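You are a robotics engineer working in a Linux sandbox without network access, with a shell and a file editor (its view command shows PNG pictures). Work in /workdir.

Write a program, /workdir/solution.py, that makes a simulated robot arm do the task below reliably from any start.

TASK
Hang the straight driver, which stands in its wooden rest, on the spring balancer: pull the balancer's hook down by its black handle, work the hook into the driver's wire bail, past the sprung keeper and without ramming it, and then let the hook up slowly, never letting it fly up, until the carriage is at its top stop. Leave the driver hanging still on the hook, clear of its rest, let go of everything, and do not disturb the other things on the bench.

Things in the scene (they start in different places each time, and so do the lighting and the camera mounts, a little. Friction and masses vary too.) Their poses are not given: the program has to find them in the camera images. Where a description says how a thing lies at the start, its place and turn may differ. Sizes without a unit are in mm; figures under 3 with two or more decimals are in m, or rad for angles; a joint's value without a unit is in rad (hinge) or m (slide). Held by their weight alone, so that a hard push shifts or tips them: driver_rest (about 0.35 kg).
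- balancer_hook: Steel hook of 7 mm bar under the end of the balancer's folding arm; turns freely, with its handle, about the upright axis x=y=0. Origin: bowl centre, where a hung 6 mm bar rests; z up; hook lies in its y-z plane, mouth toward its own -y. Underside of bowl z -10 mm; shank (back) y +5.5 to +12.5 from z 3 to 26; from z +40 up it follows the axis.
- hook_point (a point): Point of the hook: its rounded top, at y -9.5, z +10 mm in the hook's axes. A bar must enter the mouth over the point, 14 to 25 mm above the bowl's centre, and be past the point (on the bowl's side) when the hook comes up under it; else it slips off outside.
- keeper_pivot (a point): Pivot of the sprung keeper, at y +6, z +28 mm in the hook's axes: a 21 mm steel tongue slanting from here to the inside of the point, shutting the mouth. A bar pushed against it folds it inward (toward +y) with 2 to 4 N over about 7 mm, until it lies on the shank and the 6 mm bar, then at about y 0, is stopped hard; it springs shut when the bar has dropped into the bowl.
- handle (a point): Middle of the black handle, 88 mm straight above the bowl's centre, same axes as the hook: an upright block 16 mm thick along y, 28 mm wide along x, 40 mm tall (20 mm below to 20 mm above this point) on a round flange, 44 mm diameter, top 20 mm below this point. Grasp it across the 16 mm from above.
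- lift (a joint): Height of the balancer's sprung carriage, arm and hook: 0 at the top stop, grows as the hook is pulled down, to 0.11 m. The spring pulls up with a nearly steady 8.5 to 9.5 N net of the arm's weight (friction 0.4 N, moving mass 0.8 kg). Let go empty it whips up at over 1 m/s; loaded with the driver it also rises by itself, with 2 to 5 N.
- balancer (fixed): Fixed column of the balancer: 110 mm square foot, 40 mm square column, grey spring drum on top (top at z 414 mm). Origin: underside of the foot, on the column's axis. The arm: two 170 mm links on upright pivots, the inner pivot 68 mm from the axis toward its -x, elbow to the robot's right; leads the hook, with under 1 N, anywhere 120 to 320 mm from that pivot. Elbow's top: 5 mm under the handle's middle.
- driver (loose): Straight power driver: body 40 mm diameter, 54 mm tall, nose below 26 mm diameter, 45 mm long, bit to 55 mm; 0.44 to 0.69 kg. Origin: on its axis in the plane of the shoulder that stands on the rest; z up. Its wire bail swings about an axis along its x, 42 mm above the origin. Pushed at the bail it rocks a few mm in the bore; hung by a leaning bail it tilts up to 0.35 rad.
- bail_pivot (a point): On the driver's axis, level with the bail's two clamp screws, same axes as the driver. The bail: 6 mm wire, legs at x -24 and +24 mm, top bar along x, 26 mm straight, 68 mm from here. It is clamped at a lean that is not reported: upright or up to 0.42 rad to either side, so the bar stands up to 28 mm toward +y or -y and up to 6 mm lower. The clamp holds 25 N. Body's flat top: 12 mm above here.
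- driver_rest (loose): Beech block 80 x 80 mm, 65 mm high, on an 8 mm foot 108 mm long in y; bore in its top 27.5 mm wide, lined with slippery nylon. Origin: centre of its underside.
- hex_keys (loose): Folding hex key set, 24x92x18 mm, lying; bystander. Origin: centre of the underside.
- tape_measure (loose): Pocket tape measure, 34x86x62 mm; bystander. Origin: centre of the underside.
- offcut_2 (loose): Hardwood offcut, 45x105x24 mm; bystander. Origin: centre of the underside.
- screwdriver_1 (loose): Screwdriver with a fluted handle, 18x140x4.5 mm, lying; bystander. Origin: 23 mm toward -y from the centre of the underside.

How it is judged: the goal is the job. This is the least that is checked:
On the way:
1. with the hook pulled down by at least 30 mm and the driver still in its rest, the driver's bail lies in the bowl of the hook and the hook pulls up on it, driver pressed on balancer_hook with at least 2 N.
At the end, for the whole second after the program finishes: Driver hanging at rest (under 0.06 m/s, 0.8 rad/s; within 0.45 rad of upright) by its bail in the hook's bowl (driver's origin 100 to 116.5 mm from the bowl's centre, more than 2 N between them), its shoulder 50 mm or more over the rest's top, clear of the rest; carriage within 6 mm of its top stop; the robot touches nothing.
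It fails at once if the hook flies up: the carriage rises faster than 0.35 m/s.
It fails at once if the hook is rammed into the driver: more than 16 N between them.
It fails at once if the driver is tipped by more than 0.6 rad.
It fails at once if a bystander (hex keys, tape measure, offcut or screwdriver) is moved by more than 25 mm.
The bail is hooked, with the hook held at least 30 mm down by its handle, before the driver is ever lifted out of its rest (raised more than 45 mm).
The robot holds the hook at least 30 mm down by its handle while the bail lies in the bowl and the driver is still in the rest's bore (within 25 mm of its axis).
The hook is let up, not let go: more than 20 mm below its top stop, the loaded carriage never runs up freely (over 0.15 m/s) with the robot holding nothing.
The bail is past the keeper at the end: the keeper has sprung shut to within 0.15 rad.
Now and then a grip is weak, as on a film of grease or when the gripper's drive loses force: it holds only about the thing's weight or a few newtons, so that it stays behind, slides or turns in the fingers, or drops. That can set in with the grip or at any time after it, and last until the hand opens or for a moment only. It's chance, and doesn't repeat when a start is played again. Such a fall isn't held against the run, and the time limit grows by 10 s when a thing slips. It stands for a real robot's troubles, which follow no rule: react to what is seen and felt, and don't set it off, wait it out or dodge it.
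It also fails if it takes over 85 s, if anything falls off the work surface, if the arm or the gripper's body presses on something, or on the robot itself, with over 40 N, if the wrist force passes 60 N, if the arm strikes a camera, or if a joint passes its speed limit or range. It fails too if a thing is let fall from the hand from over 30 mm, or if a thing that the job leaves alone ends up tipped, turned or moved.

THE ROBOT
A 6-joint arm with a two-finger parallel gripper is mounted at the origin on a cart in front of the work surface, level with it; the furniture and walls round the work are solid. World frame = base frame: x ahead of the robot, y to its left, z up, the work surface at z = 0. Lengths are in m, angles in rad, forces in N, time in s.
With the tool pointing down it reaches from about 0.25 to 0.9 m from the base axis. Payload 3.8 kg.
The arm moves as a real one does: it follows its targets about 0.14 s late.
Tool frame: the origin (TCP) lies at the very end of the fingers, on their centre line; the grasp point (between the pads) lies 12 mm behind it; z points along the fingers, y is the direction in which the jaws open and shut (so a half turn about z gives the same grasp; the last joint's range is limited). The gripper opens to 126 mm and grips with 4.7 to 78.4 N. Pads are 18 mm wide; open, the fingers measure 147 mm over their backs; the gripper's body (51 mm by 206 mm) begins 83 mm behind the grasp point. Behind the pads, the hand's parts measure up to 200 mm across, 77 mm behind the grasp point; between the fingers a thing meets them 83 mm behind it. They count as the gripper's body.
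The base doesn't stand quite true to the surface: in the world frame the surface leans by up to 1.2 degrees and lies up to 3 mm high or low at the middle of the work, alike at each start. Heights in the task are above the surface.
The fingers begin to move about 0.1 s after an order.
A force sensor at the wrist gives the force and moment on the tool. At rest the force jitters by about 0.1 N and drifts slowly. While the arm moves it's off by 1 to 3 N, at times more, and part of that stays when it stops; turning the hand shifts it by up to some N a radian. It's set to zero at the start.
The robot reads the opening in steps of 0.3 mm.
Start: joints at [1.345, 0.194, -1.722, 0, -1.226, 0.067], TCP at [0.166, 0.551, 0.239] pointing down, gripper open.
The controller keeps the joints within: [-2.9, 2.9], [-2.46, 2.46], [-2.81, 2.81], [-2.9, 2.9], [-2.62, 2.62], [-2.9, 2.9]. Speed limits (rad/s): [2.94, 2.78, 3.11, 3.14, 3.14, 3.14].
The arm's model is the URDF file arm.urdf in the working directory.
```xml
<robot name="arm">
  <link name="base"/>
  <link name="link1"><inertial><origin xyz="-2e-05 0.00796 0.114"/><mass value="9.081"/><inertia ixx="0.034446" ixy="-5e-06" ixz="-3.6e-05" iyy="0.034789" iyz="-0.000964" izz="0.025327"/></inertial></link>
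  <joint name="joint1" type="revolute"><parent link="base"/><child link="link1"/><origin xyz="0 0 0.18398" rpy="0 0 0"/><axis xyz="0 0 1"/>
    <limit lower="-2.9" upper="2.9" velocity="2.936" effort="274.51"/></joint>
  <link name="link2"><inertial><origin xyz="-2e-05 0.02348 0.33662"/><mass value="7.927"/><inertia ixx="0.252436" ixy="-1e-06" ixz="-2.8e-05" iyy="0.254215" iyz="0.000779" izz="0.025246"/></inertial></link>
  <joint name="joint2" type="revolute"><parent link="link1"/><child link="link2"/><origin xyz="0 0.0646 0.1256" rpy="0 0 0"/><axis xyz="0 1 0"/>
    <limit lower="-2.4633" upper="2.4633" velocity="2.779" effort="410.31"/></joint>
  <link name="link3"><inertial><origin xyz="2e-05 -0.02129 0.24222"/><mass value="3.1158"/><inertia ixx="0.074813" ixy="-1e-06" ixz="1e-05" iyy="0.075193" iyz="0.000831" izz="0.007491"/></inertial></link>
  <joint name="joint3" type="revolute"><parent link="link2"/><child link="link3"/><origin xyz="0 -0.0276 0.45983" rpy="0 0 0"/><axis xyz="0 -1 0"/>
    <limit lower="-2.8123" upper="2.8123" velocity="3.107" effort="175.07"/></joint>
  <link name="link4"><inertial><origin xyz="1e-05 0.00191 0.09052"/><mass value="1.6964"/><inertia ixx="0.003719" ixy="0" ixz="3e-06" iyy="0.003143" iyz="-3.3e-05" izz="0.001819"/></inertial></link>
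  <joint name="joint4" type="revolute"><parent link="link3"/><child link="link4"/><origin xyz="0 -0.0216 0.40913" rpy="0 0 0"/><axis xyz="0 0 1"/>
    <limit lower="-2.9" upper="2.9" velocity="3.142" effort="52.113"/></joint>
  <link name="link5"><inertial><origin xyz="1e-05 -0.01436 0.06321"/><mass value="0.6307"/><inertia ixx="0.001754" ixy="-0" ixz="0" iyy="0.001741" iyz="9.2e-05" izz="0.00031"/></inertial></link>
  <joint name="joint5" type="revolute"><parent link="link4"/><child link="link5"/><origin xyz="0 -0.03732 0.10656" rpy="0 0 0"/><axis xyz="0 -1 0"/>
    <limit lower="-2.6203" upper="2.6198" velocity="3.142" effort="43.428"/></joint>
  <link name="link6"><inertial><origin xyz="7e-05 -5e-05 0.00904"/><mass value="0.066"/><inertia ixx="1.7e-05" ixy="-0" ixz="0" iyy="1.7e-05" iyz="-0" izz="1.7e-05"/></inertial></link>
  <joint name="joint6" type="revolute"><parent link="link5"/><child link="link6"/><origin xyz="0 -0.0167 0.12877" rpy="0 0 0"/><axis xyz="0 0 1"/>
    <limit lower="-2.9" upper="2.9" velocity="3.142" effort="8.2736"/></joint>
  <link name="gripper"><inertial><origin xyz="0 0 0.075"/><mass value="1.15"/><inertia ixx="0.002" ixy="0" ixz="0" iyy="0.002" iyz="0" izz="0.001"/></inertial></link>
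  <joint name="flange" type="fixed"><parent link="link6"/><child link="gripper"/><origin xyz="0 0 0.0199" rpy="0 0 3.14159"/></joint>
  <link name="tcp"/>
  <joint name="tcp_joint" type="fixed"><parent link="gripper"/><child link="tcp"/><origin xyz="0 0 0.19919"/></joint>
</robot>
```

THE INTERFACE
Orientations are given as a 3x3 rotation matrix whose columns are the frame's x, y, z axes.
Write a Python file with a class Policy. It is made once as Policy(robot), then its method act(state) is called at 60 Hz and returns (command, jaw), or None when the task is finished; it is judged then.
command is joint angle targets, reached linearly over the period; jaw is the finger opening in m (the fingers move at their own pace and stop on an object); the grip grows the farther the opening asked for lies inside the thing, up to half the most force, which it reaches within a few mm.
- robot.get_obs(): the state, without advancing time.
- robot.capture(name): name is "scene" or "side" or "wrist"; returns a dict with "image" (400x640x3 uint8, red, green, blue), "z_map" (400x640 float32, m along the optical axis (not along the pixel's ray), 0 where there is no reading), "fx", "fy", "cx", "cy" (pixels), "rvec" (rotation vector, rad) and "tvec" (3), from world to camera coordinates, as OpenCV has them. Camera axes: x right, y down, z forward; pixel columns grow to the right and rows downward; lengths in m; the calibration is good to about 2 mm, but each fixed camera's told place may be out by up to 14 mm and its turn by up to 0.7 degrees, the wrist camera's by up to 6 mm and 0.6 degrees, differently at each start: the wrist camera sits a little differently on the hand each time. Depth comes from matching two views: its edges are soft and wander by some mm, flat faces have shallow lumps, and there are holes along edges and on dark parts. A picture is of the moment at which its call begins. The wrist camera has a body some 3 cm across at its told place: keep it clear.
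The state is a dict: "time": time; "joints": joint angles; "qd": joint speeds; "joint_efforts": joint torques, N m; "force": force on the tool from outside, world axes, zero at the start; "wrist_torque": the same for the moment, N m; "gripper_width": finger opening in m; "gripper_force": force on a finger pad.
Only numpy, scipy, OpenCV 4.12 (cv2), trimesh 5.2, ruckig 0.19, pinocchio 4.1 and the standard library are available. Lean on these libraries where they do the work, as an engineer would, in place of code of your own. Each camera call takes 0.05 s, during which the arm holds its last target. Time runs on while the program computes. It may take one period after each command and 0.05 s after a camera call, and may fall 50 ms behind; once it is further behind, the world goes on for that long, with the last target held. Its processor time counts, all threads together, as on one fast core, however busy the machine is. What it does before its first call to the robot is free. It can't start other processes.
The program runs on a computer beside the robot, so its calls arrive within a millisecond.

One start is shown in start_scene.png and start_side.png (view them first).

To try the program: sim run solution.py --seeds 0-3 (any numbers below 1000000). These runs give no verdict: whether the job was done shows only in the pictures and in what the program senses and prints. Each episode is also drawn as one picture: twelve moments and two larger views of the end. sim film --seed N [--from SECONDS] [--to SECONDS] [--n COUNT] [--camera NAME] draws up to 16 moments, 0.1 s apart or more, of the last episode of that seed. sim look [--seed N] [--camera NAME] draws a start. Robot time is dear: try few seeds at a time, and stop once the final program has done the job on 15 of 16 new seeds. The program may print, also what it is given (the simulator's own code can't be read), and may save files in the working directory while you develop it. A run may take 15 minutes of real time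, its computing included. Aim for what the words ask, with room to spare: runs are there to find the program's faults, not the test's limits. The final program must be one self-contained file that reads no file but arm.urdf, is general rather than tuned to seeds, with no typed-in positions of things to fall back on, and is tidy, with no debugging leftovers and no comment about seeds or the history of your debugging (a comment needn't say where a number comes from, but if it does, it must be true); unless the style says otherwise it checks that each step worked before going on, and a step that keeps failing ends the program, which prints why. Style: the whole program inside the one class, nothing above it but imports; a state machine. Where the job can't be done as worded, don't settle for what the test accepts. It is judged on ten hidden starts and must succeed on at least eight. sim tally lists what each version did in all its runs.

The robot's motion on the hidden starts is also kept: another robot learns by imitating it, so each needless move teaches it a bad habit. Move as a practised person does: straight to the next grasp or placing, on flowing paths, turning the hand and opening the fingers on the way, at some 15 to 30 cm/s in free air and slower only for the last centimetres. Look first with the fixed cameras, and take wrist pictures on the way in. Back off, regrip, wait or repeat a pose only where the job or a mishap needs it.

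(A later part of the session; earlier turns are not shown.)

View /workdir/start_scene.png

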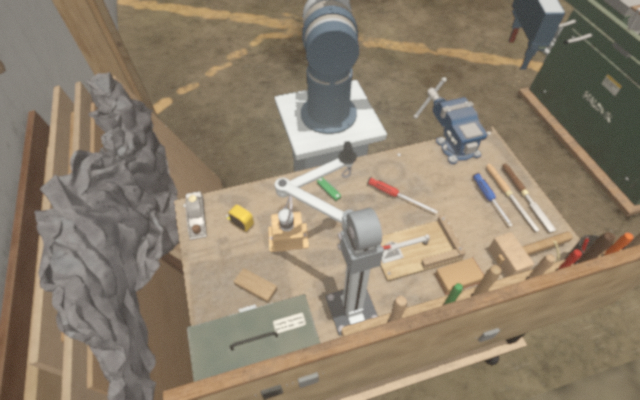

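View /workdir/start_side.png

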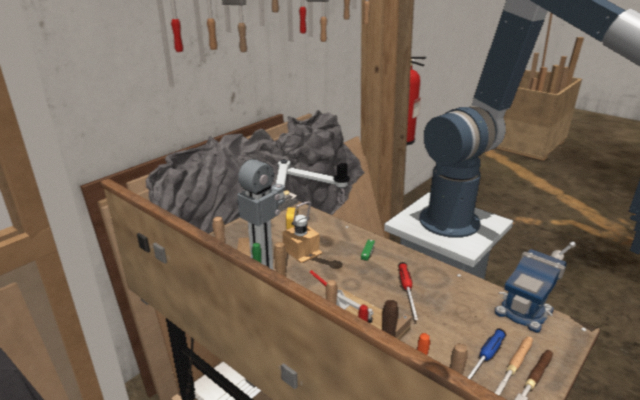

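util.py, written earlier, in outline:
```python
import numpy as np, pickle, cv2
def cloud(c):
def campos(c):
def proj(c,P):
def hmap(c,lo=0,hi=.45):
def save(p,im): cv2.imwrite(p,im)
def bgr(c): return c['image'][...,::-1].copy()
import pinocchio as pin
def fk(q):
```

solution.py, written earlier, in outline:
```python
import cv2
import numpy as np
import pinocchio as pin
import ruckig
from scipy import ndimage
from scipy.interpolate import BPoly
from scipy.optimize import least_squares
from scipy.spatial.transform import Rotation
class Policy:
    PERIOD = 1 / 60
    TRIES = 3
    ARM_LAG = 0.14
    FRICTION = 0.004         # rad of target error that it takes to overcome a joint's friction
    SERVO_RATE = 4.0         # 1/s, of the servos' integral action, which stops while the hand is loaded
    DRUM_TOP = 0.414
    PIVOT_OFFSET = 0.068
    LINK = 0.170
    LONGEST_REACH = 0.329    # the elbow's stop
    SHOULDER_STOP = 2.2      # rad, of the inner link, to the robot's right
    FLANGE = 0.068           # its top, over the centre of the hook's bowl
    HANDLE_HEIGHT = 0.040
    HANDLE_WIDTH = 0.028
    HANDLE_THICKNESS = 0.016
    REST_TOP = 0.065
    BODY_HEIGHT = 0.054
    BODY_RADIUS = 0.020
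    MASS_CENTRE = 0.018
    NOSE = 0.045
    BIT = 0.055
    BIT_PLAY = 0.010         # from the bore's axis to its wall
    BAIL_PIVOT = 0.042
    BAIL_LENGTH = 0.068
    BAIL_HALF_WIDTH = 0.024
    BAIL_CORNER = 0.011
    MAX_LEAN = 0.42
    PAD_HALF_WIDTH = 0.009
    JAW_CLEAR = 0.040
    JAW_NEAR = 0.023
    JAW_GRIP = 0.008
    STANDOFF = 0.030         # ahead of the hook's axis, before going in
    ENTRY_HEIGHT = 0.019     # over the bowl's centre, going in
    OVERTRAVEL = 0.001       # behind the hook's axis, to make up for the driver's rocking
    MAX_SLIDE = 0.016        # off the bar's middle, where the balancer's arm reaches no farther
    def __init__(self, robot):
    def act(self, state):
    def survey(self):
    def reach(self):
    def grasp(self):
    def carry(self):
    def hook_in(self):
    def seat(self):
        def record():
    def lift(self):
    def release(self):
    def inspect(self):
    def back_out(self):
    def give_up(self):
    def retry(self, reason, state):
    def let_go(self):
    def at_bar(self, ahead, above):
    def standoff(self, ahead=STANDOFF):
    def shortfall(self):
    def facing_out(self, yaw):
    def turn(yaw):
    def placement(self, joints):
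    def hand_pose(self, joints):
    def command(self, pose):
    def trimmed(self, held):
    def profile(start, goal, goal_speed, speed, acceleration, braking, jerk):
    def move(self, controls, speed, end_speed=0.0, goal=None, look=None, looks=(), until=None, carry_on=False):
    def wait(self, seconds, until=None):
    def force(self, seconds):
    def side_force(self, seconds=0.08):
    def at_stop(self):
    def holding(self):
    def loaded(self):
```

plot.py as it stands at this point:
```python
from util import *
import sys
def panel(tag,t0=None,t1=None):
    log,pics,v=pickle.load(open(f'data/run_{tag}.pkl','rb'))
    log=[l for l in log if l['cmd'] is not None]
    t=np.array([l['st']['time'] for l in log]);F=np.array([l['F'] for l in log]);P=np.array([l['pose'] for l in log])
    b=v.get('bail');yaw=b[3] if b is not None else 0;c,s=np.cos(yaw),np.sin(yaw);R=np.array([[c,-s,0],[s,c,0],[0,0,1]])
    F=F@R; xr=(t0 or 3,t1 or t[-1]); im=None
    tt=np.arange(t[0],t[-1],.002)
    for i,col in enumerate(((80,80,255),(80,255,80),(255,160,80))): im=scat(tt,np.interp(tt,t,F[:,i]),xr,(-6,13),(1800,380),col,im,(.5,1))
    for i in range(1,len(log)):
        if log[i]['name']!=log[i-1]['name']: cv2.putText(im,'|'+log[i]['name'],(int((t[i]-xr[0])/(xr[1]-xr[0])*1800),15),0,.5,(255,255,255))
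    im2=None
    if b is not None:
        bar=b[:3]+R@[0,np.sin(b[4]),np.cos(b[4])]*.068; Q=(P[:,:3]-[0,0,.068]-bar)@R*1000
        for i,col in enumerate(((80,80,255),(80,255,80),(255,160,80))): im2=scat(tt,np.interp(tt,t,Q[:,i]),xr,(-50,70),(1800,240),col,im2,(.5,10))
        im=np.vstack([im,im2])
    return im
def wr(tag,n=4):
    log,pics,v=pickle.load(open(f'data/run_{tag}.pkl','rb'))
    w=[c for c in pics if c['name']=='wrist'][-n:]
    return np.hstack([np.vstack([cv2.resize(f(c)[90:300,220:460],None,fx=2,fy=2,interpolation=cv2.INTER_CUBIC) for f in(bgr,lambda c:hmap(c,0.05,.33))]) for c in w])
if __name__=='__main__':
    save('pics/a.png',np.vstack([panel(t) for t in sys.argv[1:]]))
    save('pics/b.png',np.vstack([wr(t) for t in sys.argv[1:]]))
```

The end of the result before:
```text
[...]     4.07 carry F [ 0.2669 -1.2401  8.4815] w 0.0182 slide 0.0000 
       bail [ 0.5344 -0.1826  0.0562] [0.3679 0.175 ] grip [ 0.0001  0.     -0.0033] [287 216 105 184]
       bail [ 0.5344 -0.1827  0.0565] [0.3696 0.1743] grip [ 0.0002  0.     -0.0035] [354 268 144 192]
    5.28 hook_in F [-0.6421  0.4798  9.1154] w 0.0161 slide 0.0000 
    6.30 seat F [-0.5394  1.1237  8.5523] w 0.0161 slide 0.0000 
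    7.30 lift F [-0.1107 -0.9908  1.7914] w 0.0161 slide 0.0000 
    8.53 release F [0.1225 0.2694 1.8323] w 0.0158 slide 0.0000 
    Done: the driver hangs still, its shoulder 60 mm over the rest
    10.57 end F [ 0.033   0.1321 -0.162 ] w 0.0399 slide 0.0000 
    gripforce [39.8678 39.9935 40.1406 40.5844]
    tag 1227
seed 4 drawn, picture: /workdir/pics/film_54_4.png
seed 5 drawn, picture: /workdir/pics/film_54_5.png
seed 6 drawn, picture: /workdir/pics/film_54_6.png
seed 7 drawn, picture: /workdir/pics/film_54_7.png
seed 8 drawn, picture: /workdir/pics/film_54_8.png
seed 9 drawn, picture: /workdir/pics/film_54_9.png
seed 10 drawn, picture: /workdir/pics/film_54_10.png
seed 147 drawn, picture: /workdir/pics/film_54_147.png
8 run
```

```bash
cd /workdir; cat > fin.py <<'E'
from util import *
import sys
T=[]
for tag in sys.argv[1:]:
    log,pics,v=pickle.load(open(f'data/run_{tag}.pkl','rb'))
    p=v['level']@(v['shoulder']+[0,0,.07]); row=[]
    for c in(pics[0],pics[-2],pics[-1]):
        u=proj(c,p); row.append(cv2.resize(cv2.getRectSubPix(bgr(c),(64,104),tuple(u)),None,fx=4,fy=4,interpolation=cv2.INTER_CUBIC))
    w=[c for c in pics if c['name']=='wrist'][-1];u=proj(w,p)
    row.append(cv2.resize(cv2.getRectSubPix(bgr(w),(128,208),tuple(u+[0,20])),None,fx=2,fy=2,interpolation=cv2.INTER_CUBIC))
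    im=np.hstack(row);cv2.putText(im,tag,(3,15),0,.5,(0,0,255),2);T.append(im)
if len(T)%2:T.append(T[0]*0)
save('pics/b.png',np.vstack([np.hstack(T[i:i+2]) for i in range(0,len(T),2)]))
E
python plot.py 4857 1227 1512; python fin.py 2023 1512 658 480 515 4857 1227
```

View /workdir/pics/a.png

View /workdir/pics/b.png

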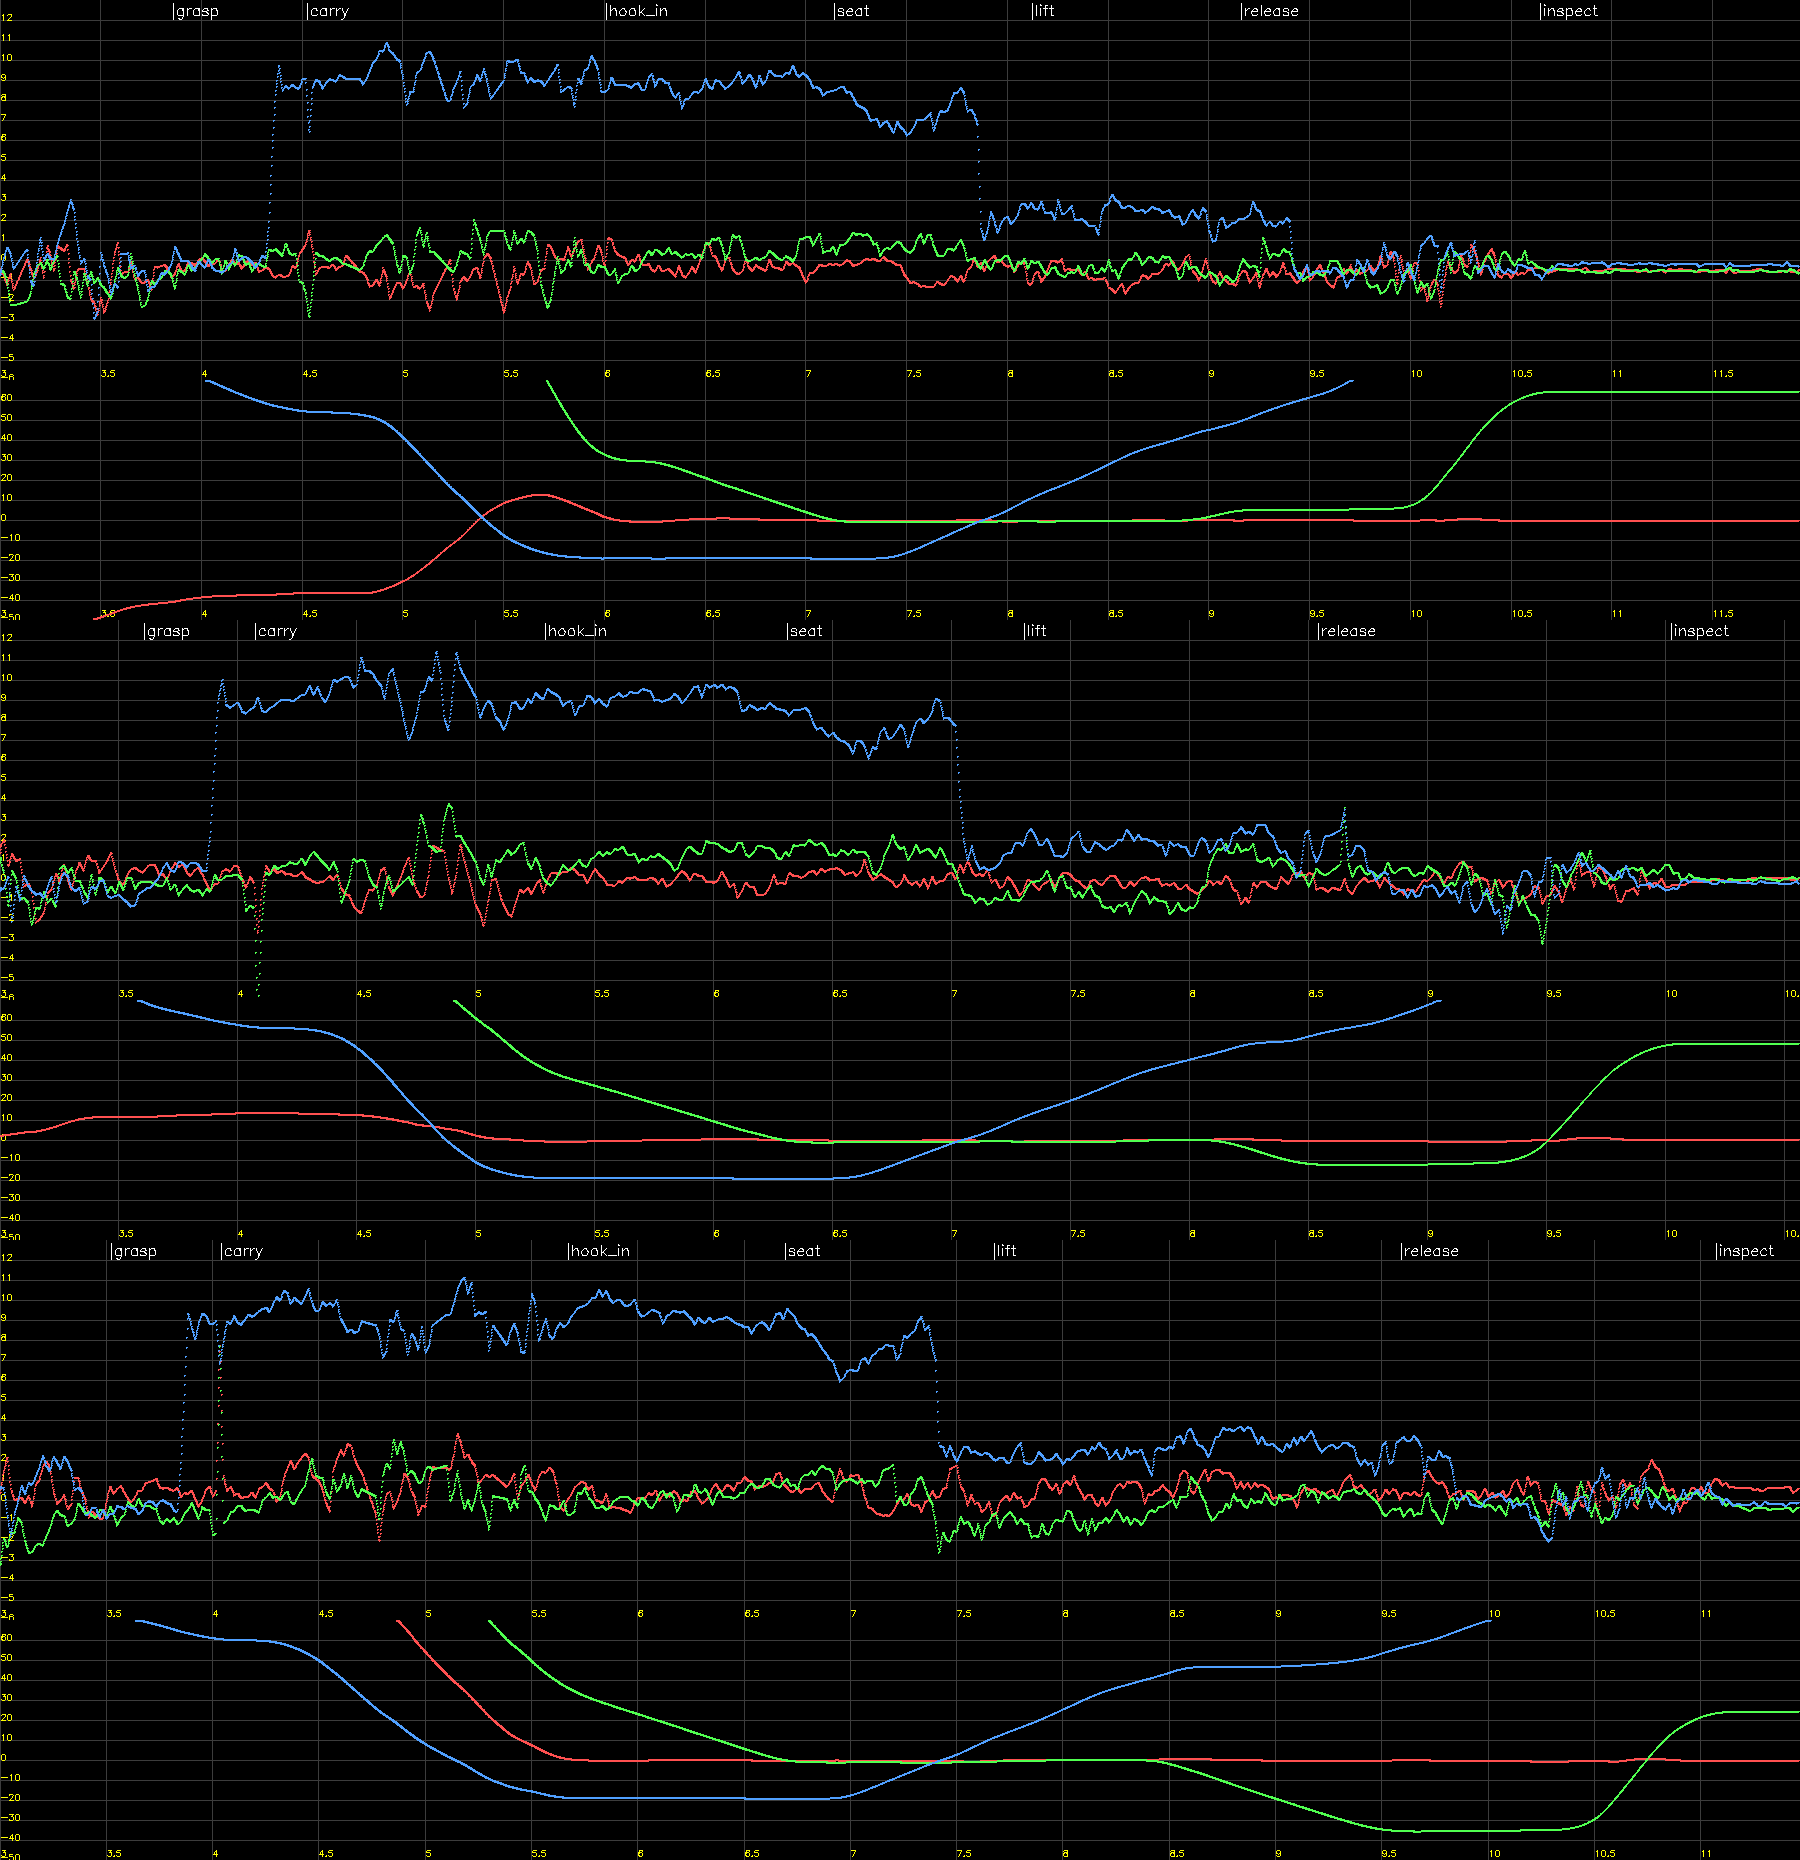

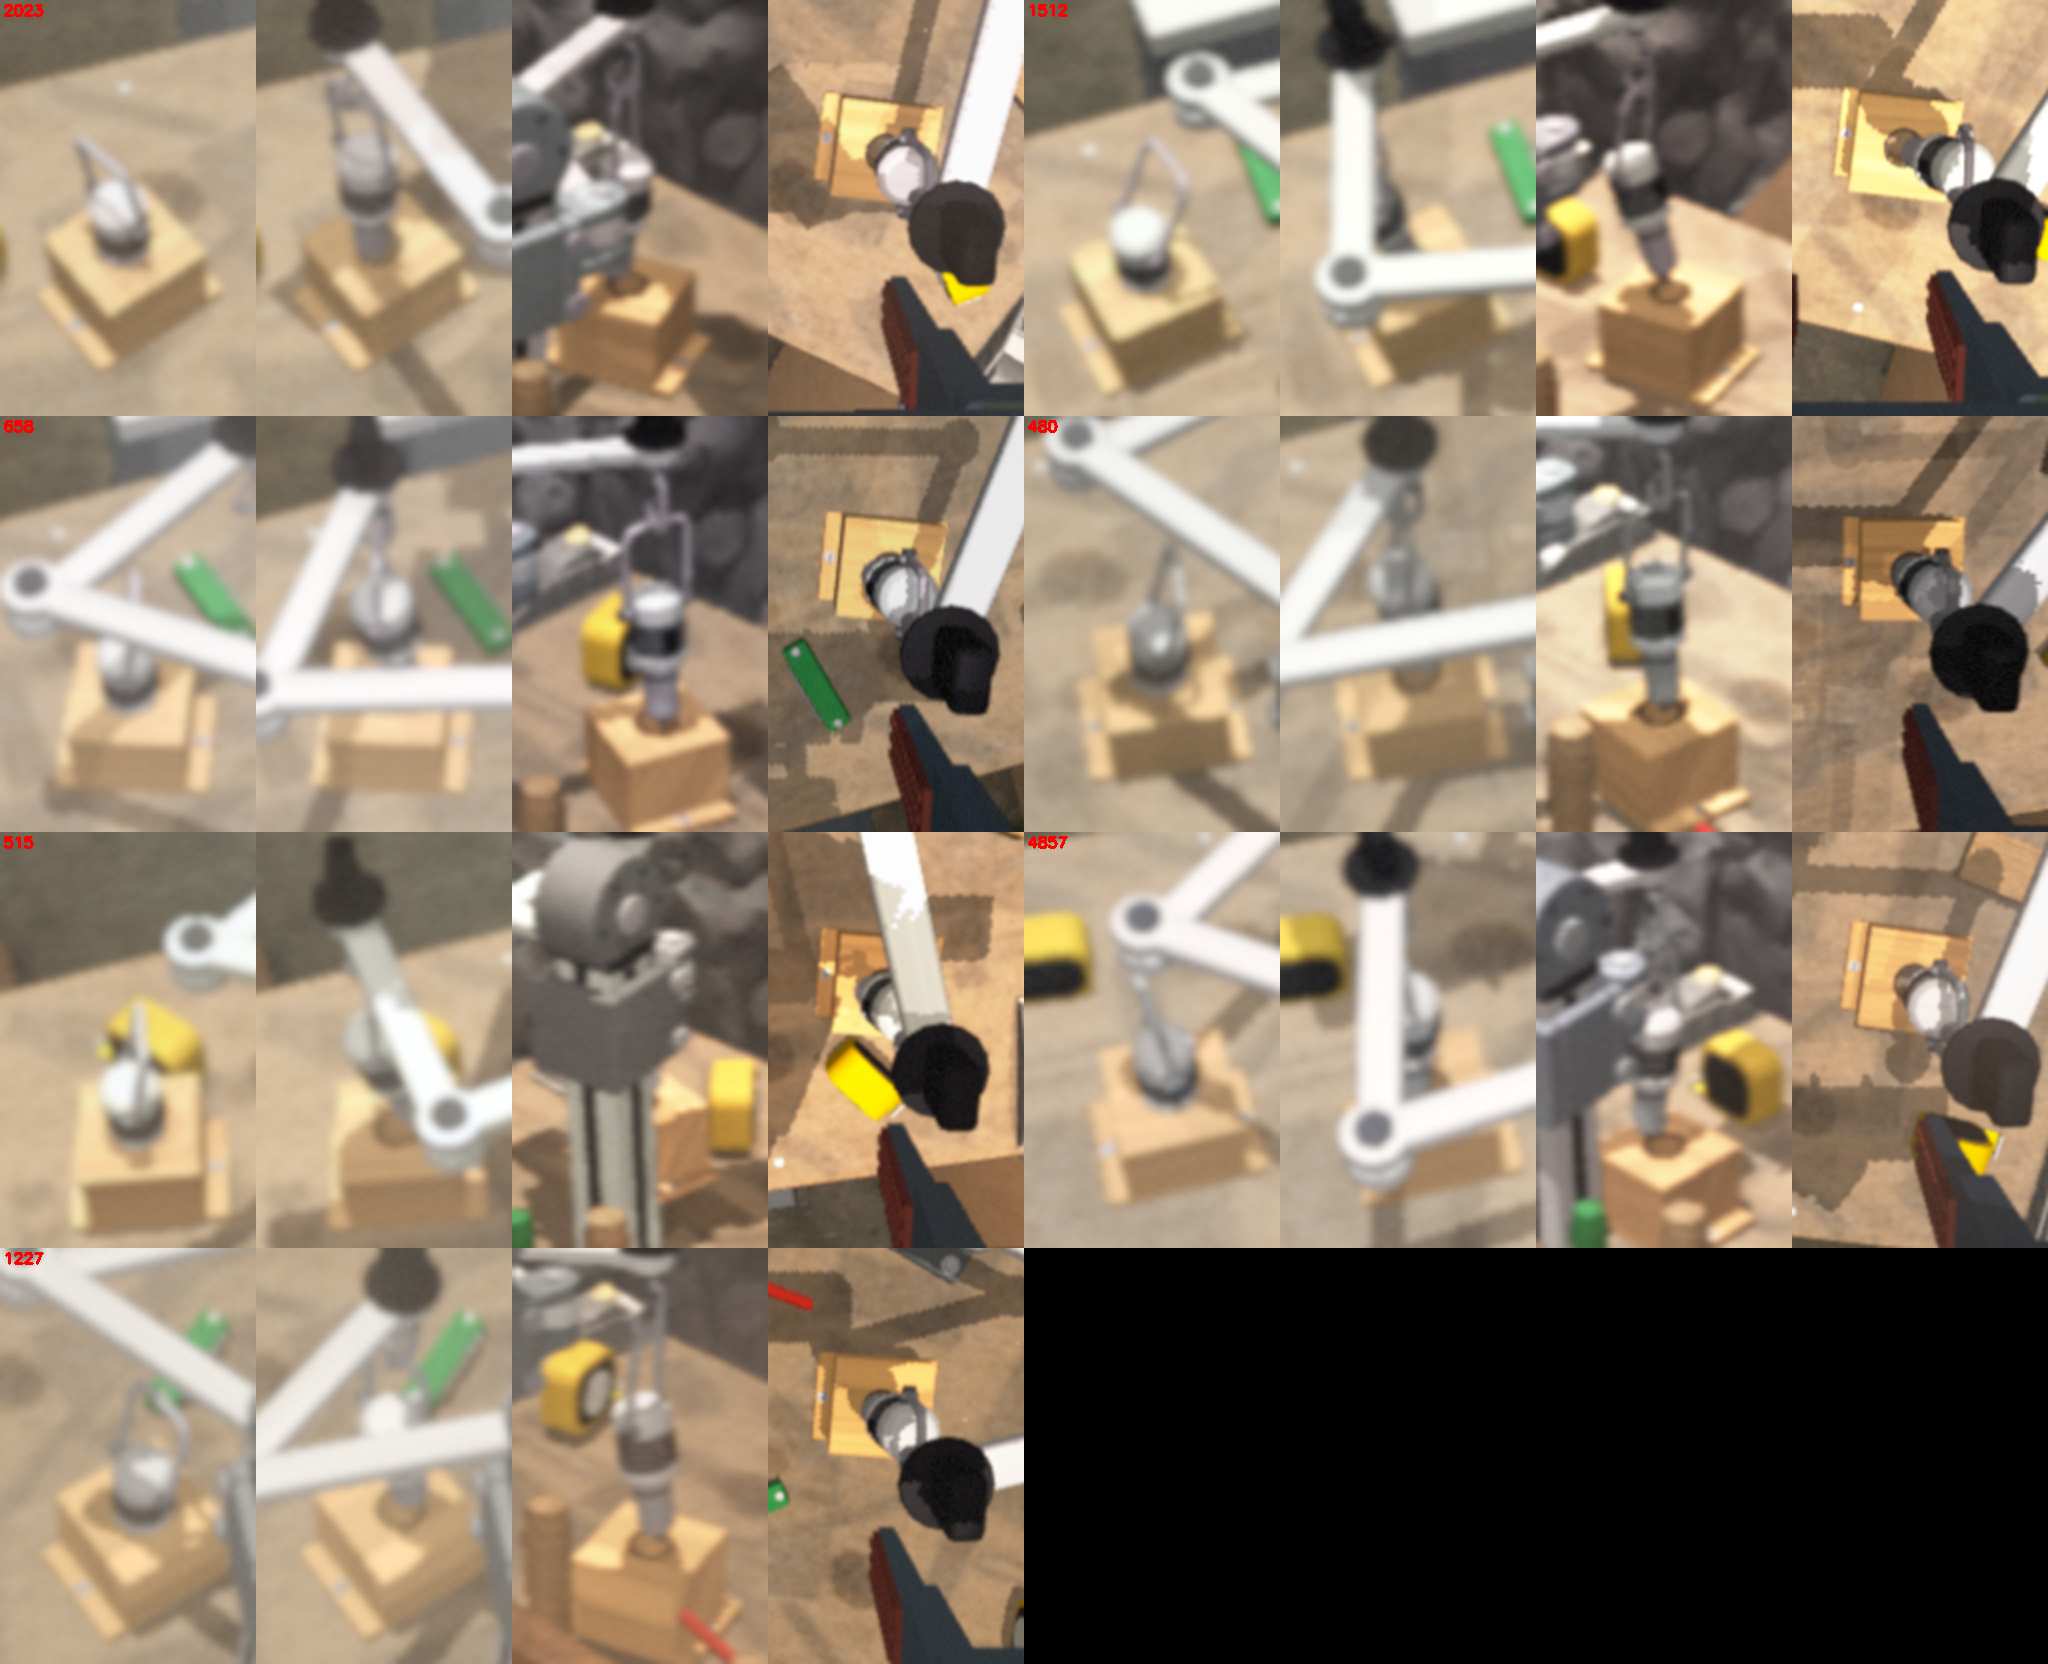

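```bash
cd /workdir; cat > meas.py <<'E'
from util import *
from solution import *
import sys
for tag in sys.argv[1:]:
    log,pics,v=pickle.load(open(f'data/run_{tag}.pkl','rb'))
    p=Policy(None);p.level=v['level'];p.camera_shift=v['camera_shift'];sh=v['shoulder']
    t0=[l['st']['time'] for l in log if l['name']=='inspect']
    if not t0: continue
    out=[]
    for c in pics:
        if c['name']=='wrist' and c['st']['time']>t0[0]:
            P=p.points_about(c,sh+[0,0,.08],.06);B=p.near(P,sh,.05,.044,.139);z=p.densest(B);out.append((B[abs(B[:,2]-z)<.008,:2].mean(0)-sh[:2])*1000)
    # rest shift: ECC on pixels of the rest's sides that show the rest in both scene pictures
    a,b=pics[0],pics[-2];Pa,oa=cloud(a);Pb,ob=cloud(b);w=v['level']@sh
    m=oa&ob&(np.linalg.norm(Pa[...,:2]-w[:2],axis=2)<.07)&(Pa[...,2]<w[2]+.015)&(Pb[...,2]<w[2]+.015)
    m=cv2.erode(m.astype(np.uint8),np.ones((3,3),np.uint8))>0
    za,zb=[cv2.GaussianBlur(cv2.medianBlur(c['z_map'],3),(0,0),1) for c in(a,b)];gy,gx=np.gradient((za+zb)/2);V,U=np.nonzero(m);U=U-U.mean();V=V-V.mean()
    A=np.c_[gx[m],gy[m],np.ones(m.sum())];k=least_squares(lambda k:A@k-(za-zb)[m],[0,0,0],loss='cauchy',f_scale=.002).x
    print(tag,'lean %.2f'%v['bail'][4],'rest shift mm',(k[:2]*2.9).round(1),'top place',np.round(out,1).tolist())
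E
python meas.py 2023 1512 658 480 515 4857 1227
```

```text
2023 lean -0.10 rest shift mm [-0.4  0.4] top place [[1.0, 4.7], [1.8, 4.7]]
1512 lean 0.38 rest shift mm [ 7.  -2.8] top place [[8.7, -13.4], [9.4, -14.9], [9.5, -15.0]]
658 lean 0.11 rest shift mm [-0.4  0.4] top place [[5.0, 4.4], [5.0, 4.8]]
480 lean 0.18 rest shift mm [1.5 0.8] top place [[4.0, -4.5], [3.8, -5.1]]
515 lean 0.19 rest shift mm [-0.3 -1.3] top place [[2.0, 10.7], [1.7, 10.8]]
4857 lean -0.07 rest shift mm [-1.5  0.1] top place [[4.5, 1.7], [5.3, 0.5], [4.9, 1.5], [3.9, 2.7], [4.5, 1.7], [4.7, 0.5], [4.8, 1.6], [4.1, 2.3], [4.0, 1.9]]
1227 lean 0.17 rest shift mm [ 1.2 -0.1] top place [[4.6, -0.7], [5.3, -1.7], [4.1, -0.2], [3.8, 0.3]]
```

```bash
cd /workdir; cat > rest.py <<'E'
from util import *
from solution import *
import sys
T=[]
for tag in sys.argv[1:]:
    log,pics,v=pickle.load(open(f'data/run_{tag}.pkl','rb'))
    p=Policy(None);p.level=v['level'];p.camera_shift=v['camera_shift'];sh=v['shoulder']
    t0=[l['st']['time'] for l in log if l['name']=='hook_in'][0];w=[c for c in pics if c['name']=='wrist'][1:];im=None
    for c in [c for c in w if c['st']['time']<t0][-3:]+[w[-1]]:
        P=p.near(p.points_about(c,sh,.08),sh,.07,-.004,.004)-sh
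        im=scat(-P[::2,1],P[::2,0],(-.06,.06),(-.06,.06),(480,480),(0,0,255) if c is w[-1] else (0,255,0),im)
    cv2.putText(im,tag+' %.2f'%v['bail'][4],(30,15),0,.5,(255,255,255));T.append(im)
while len(T)%4:T.append(T[0]*0)
save('pics/a.png',np.vstack([np.hstack(T[i:i+4]) for i in range(0,len(T),4)]))
E
python rest.py 2023 1512 658 480 515 4857 1227 3020; sim film --seed 5 --from 7.2 --to 9.8 --n 16 --camera side
```

View /workdir/pics/a.png

```text
picture: /workdir/pics/part_2_5.png
```

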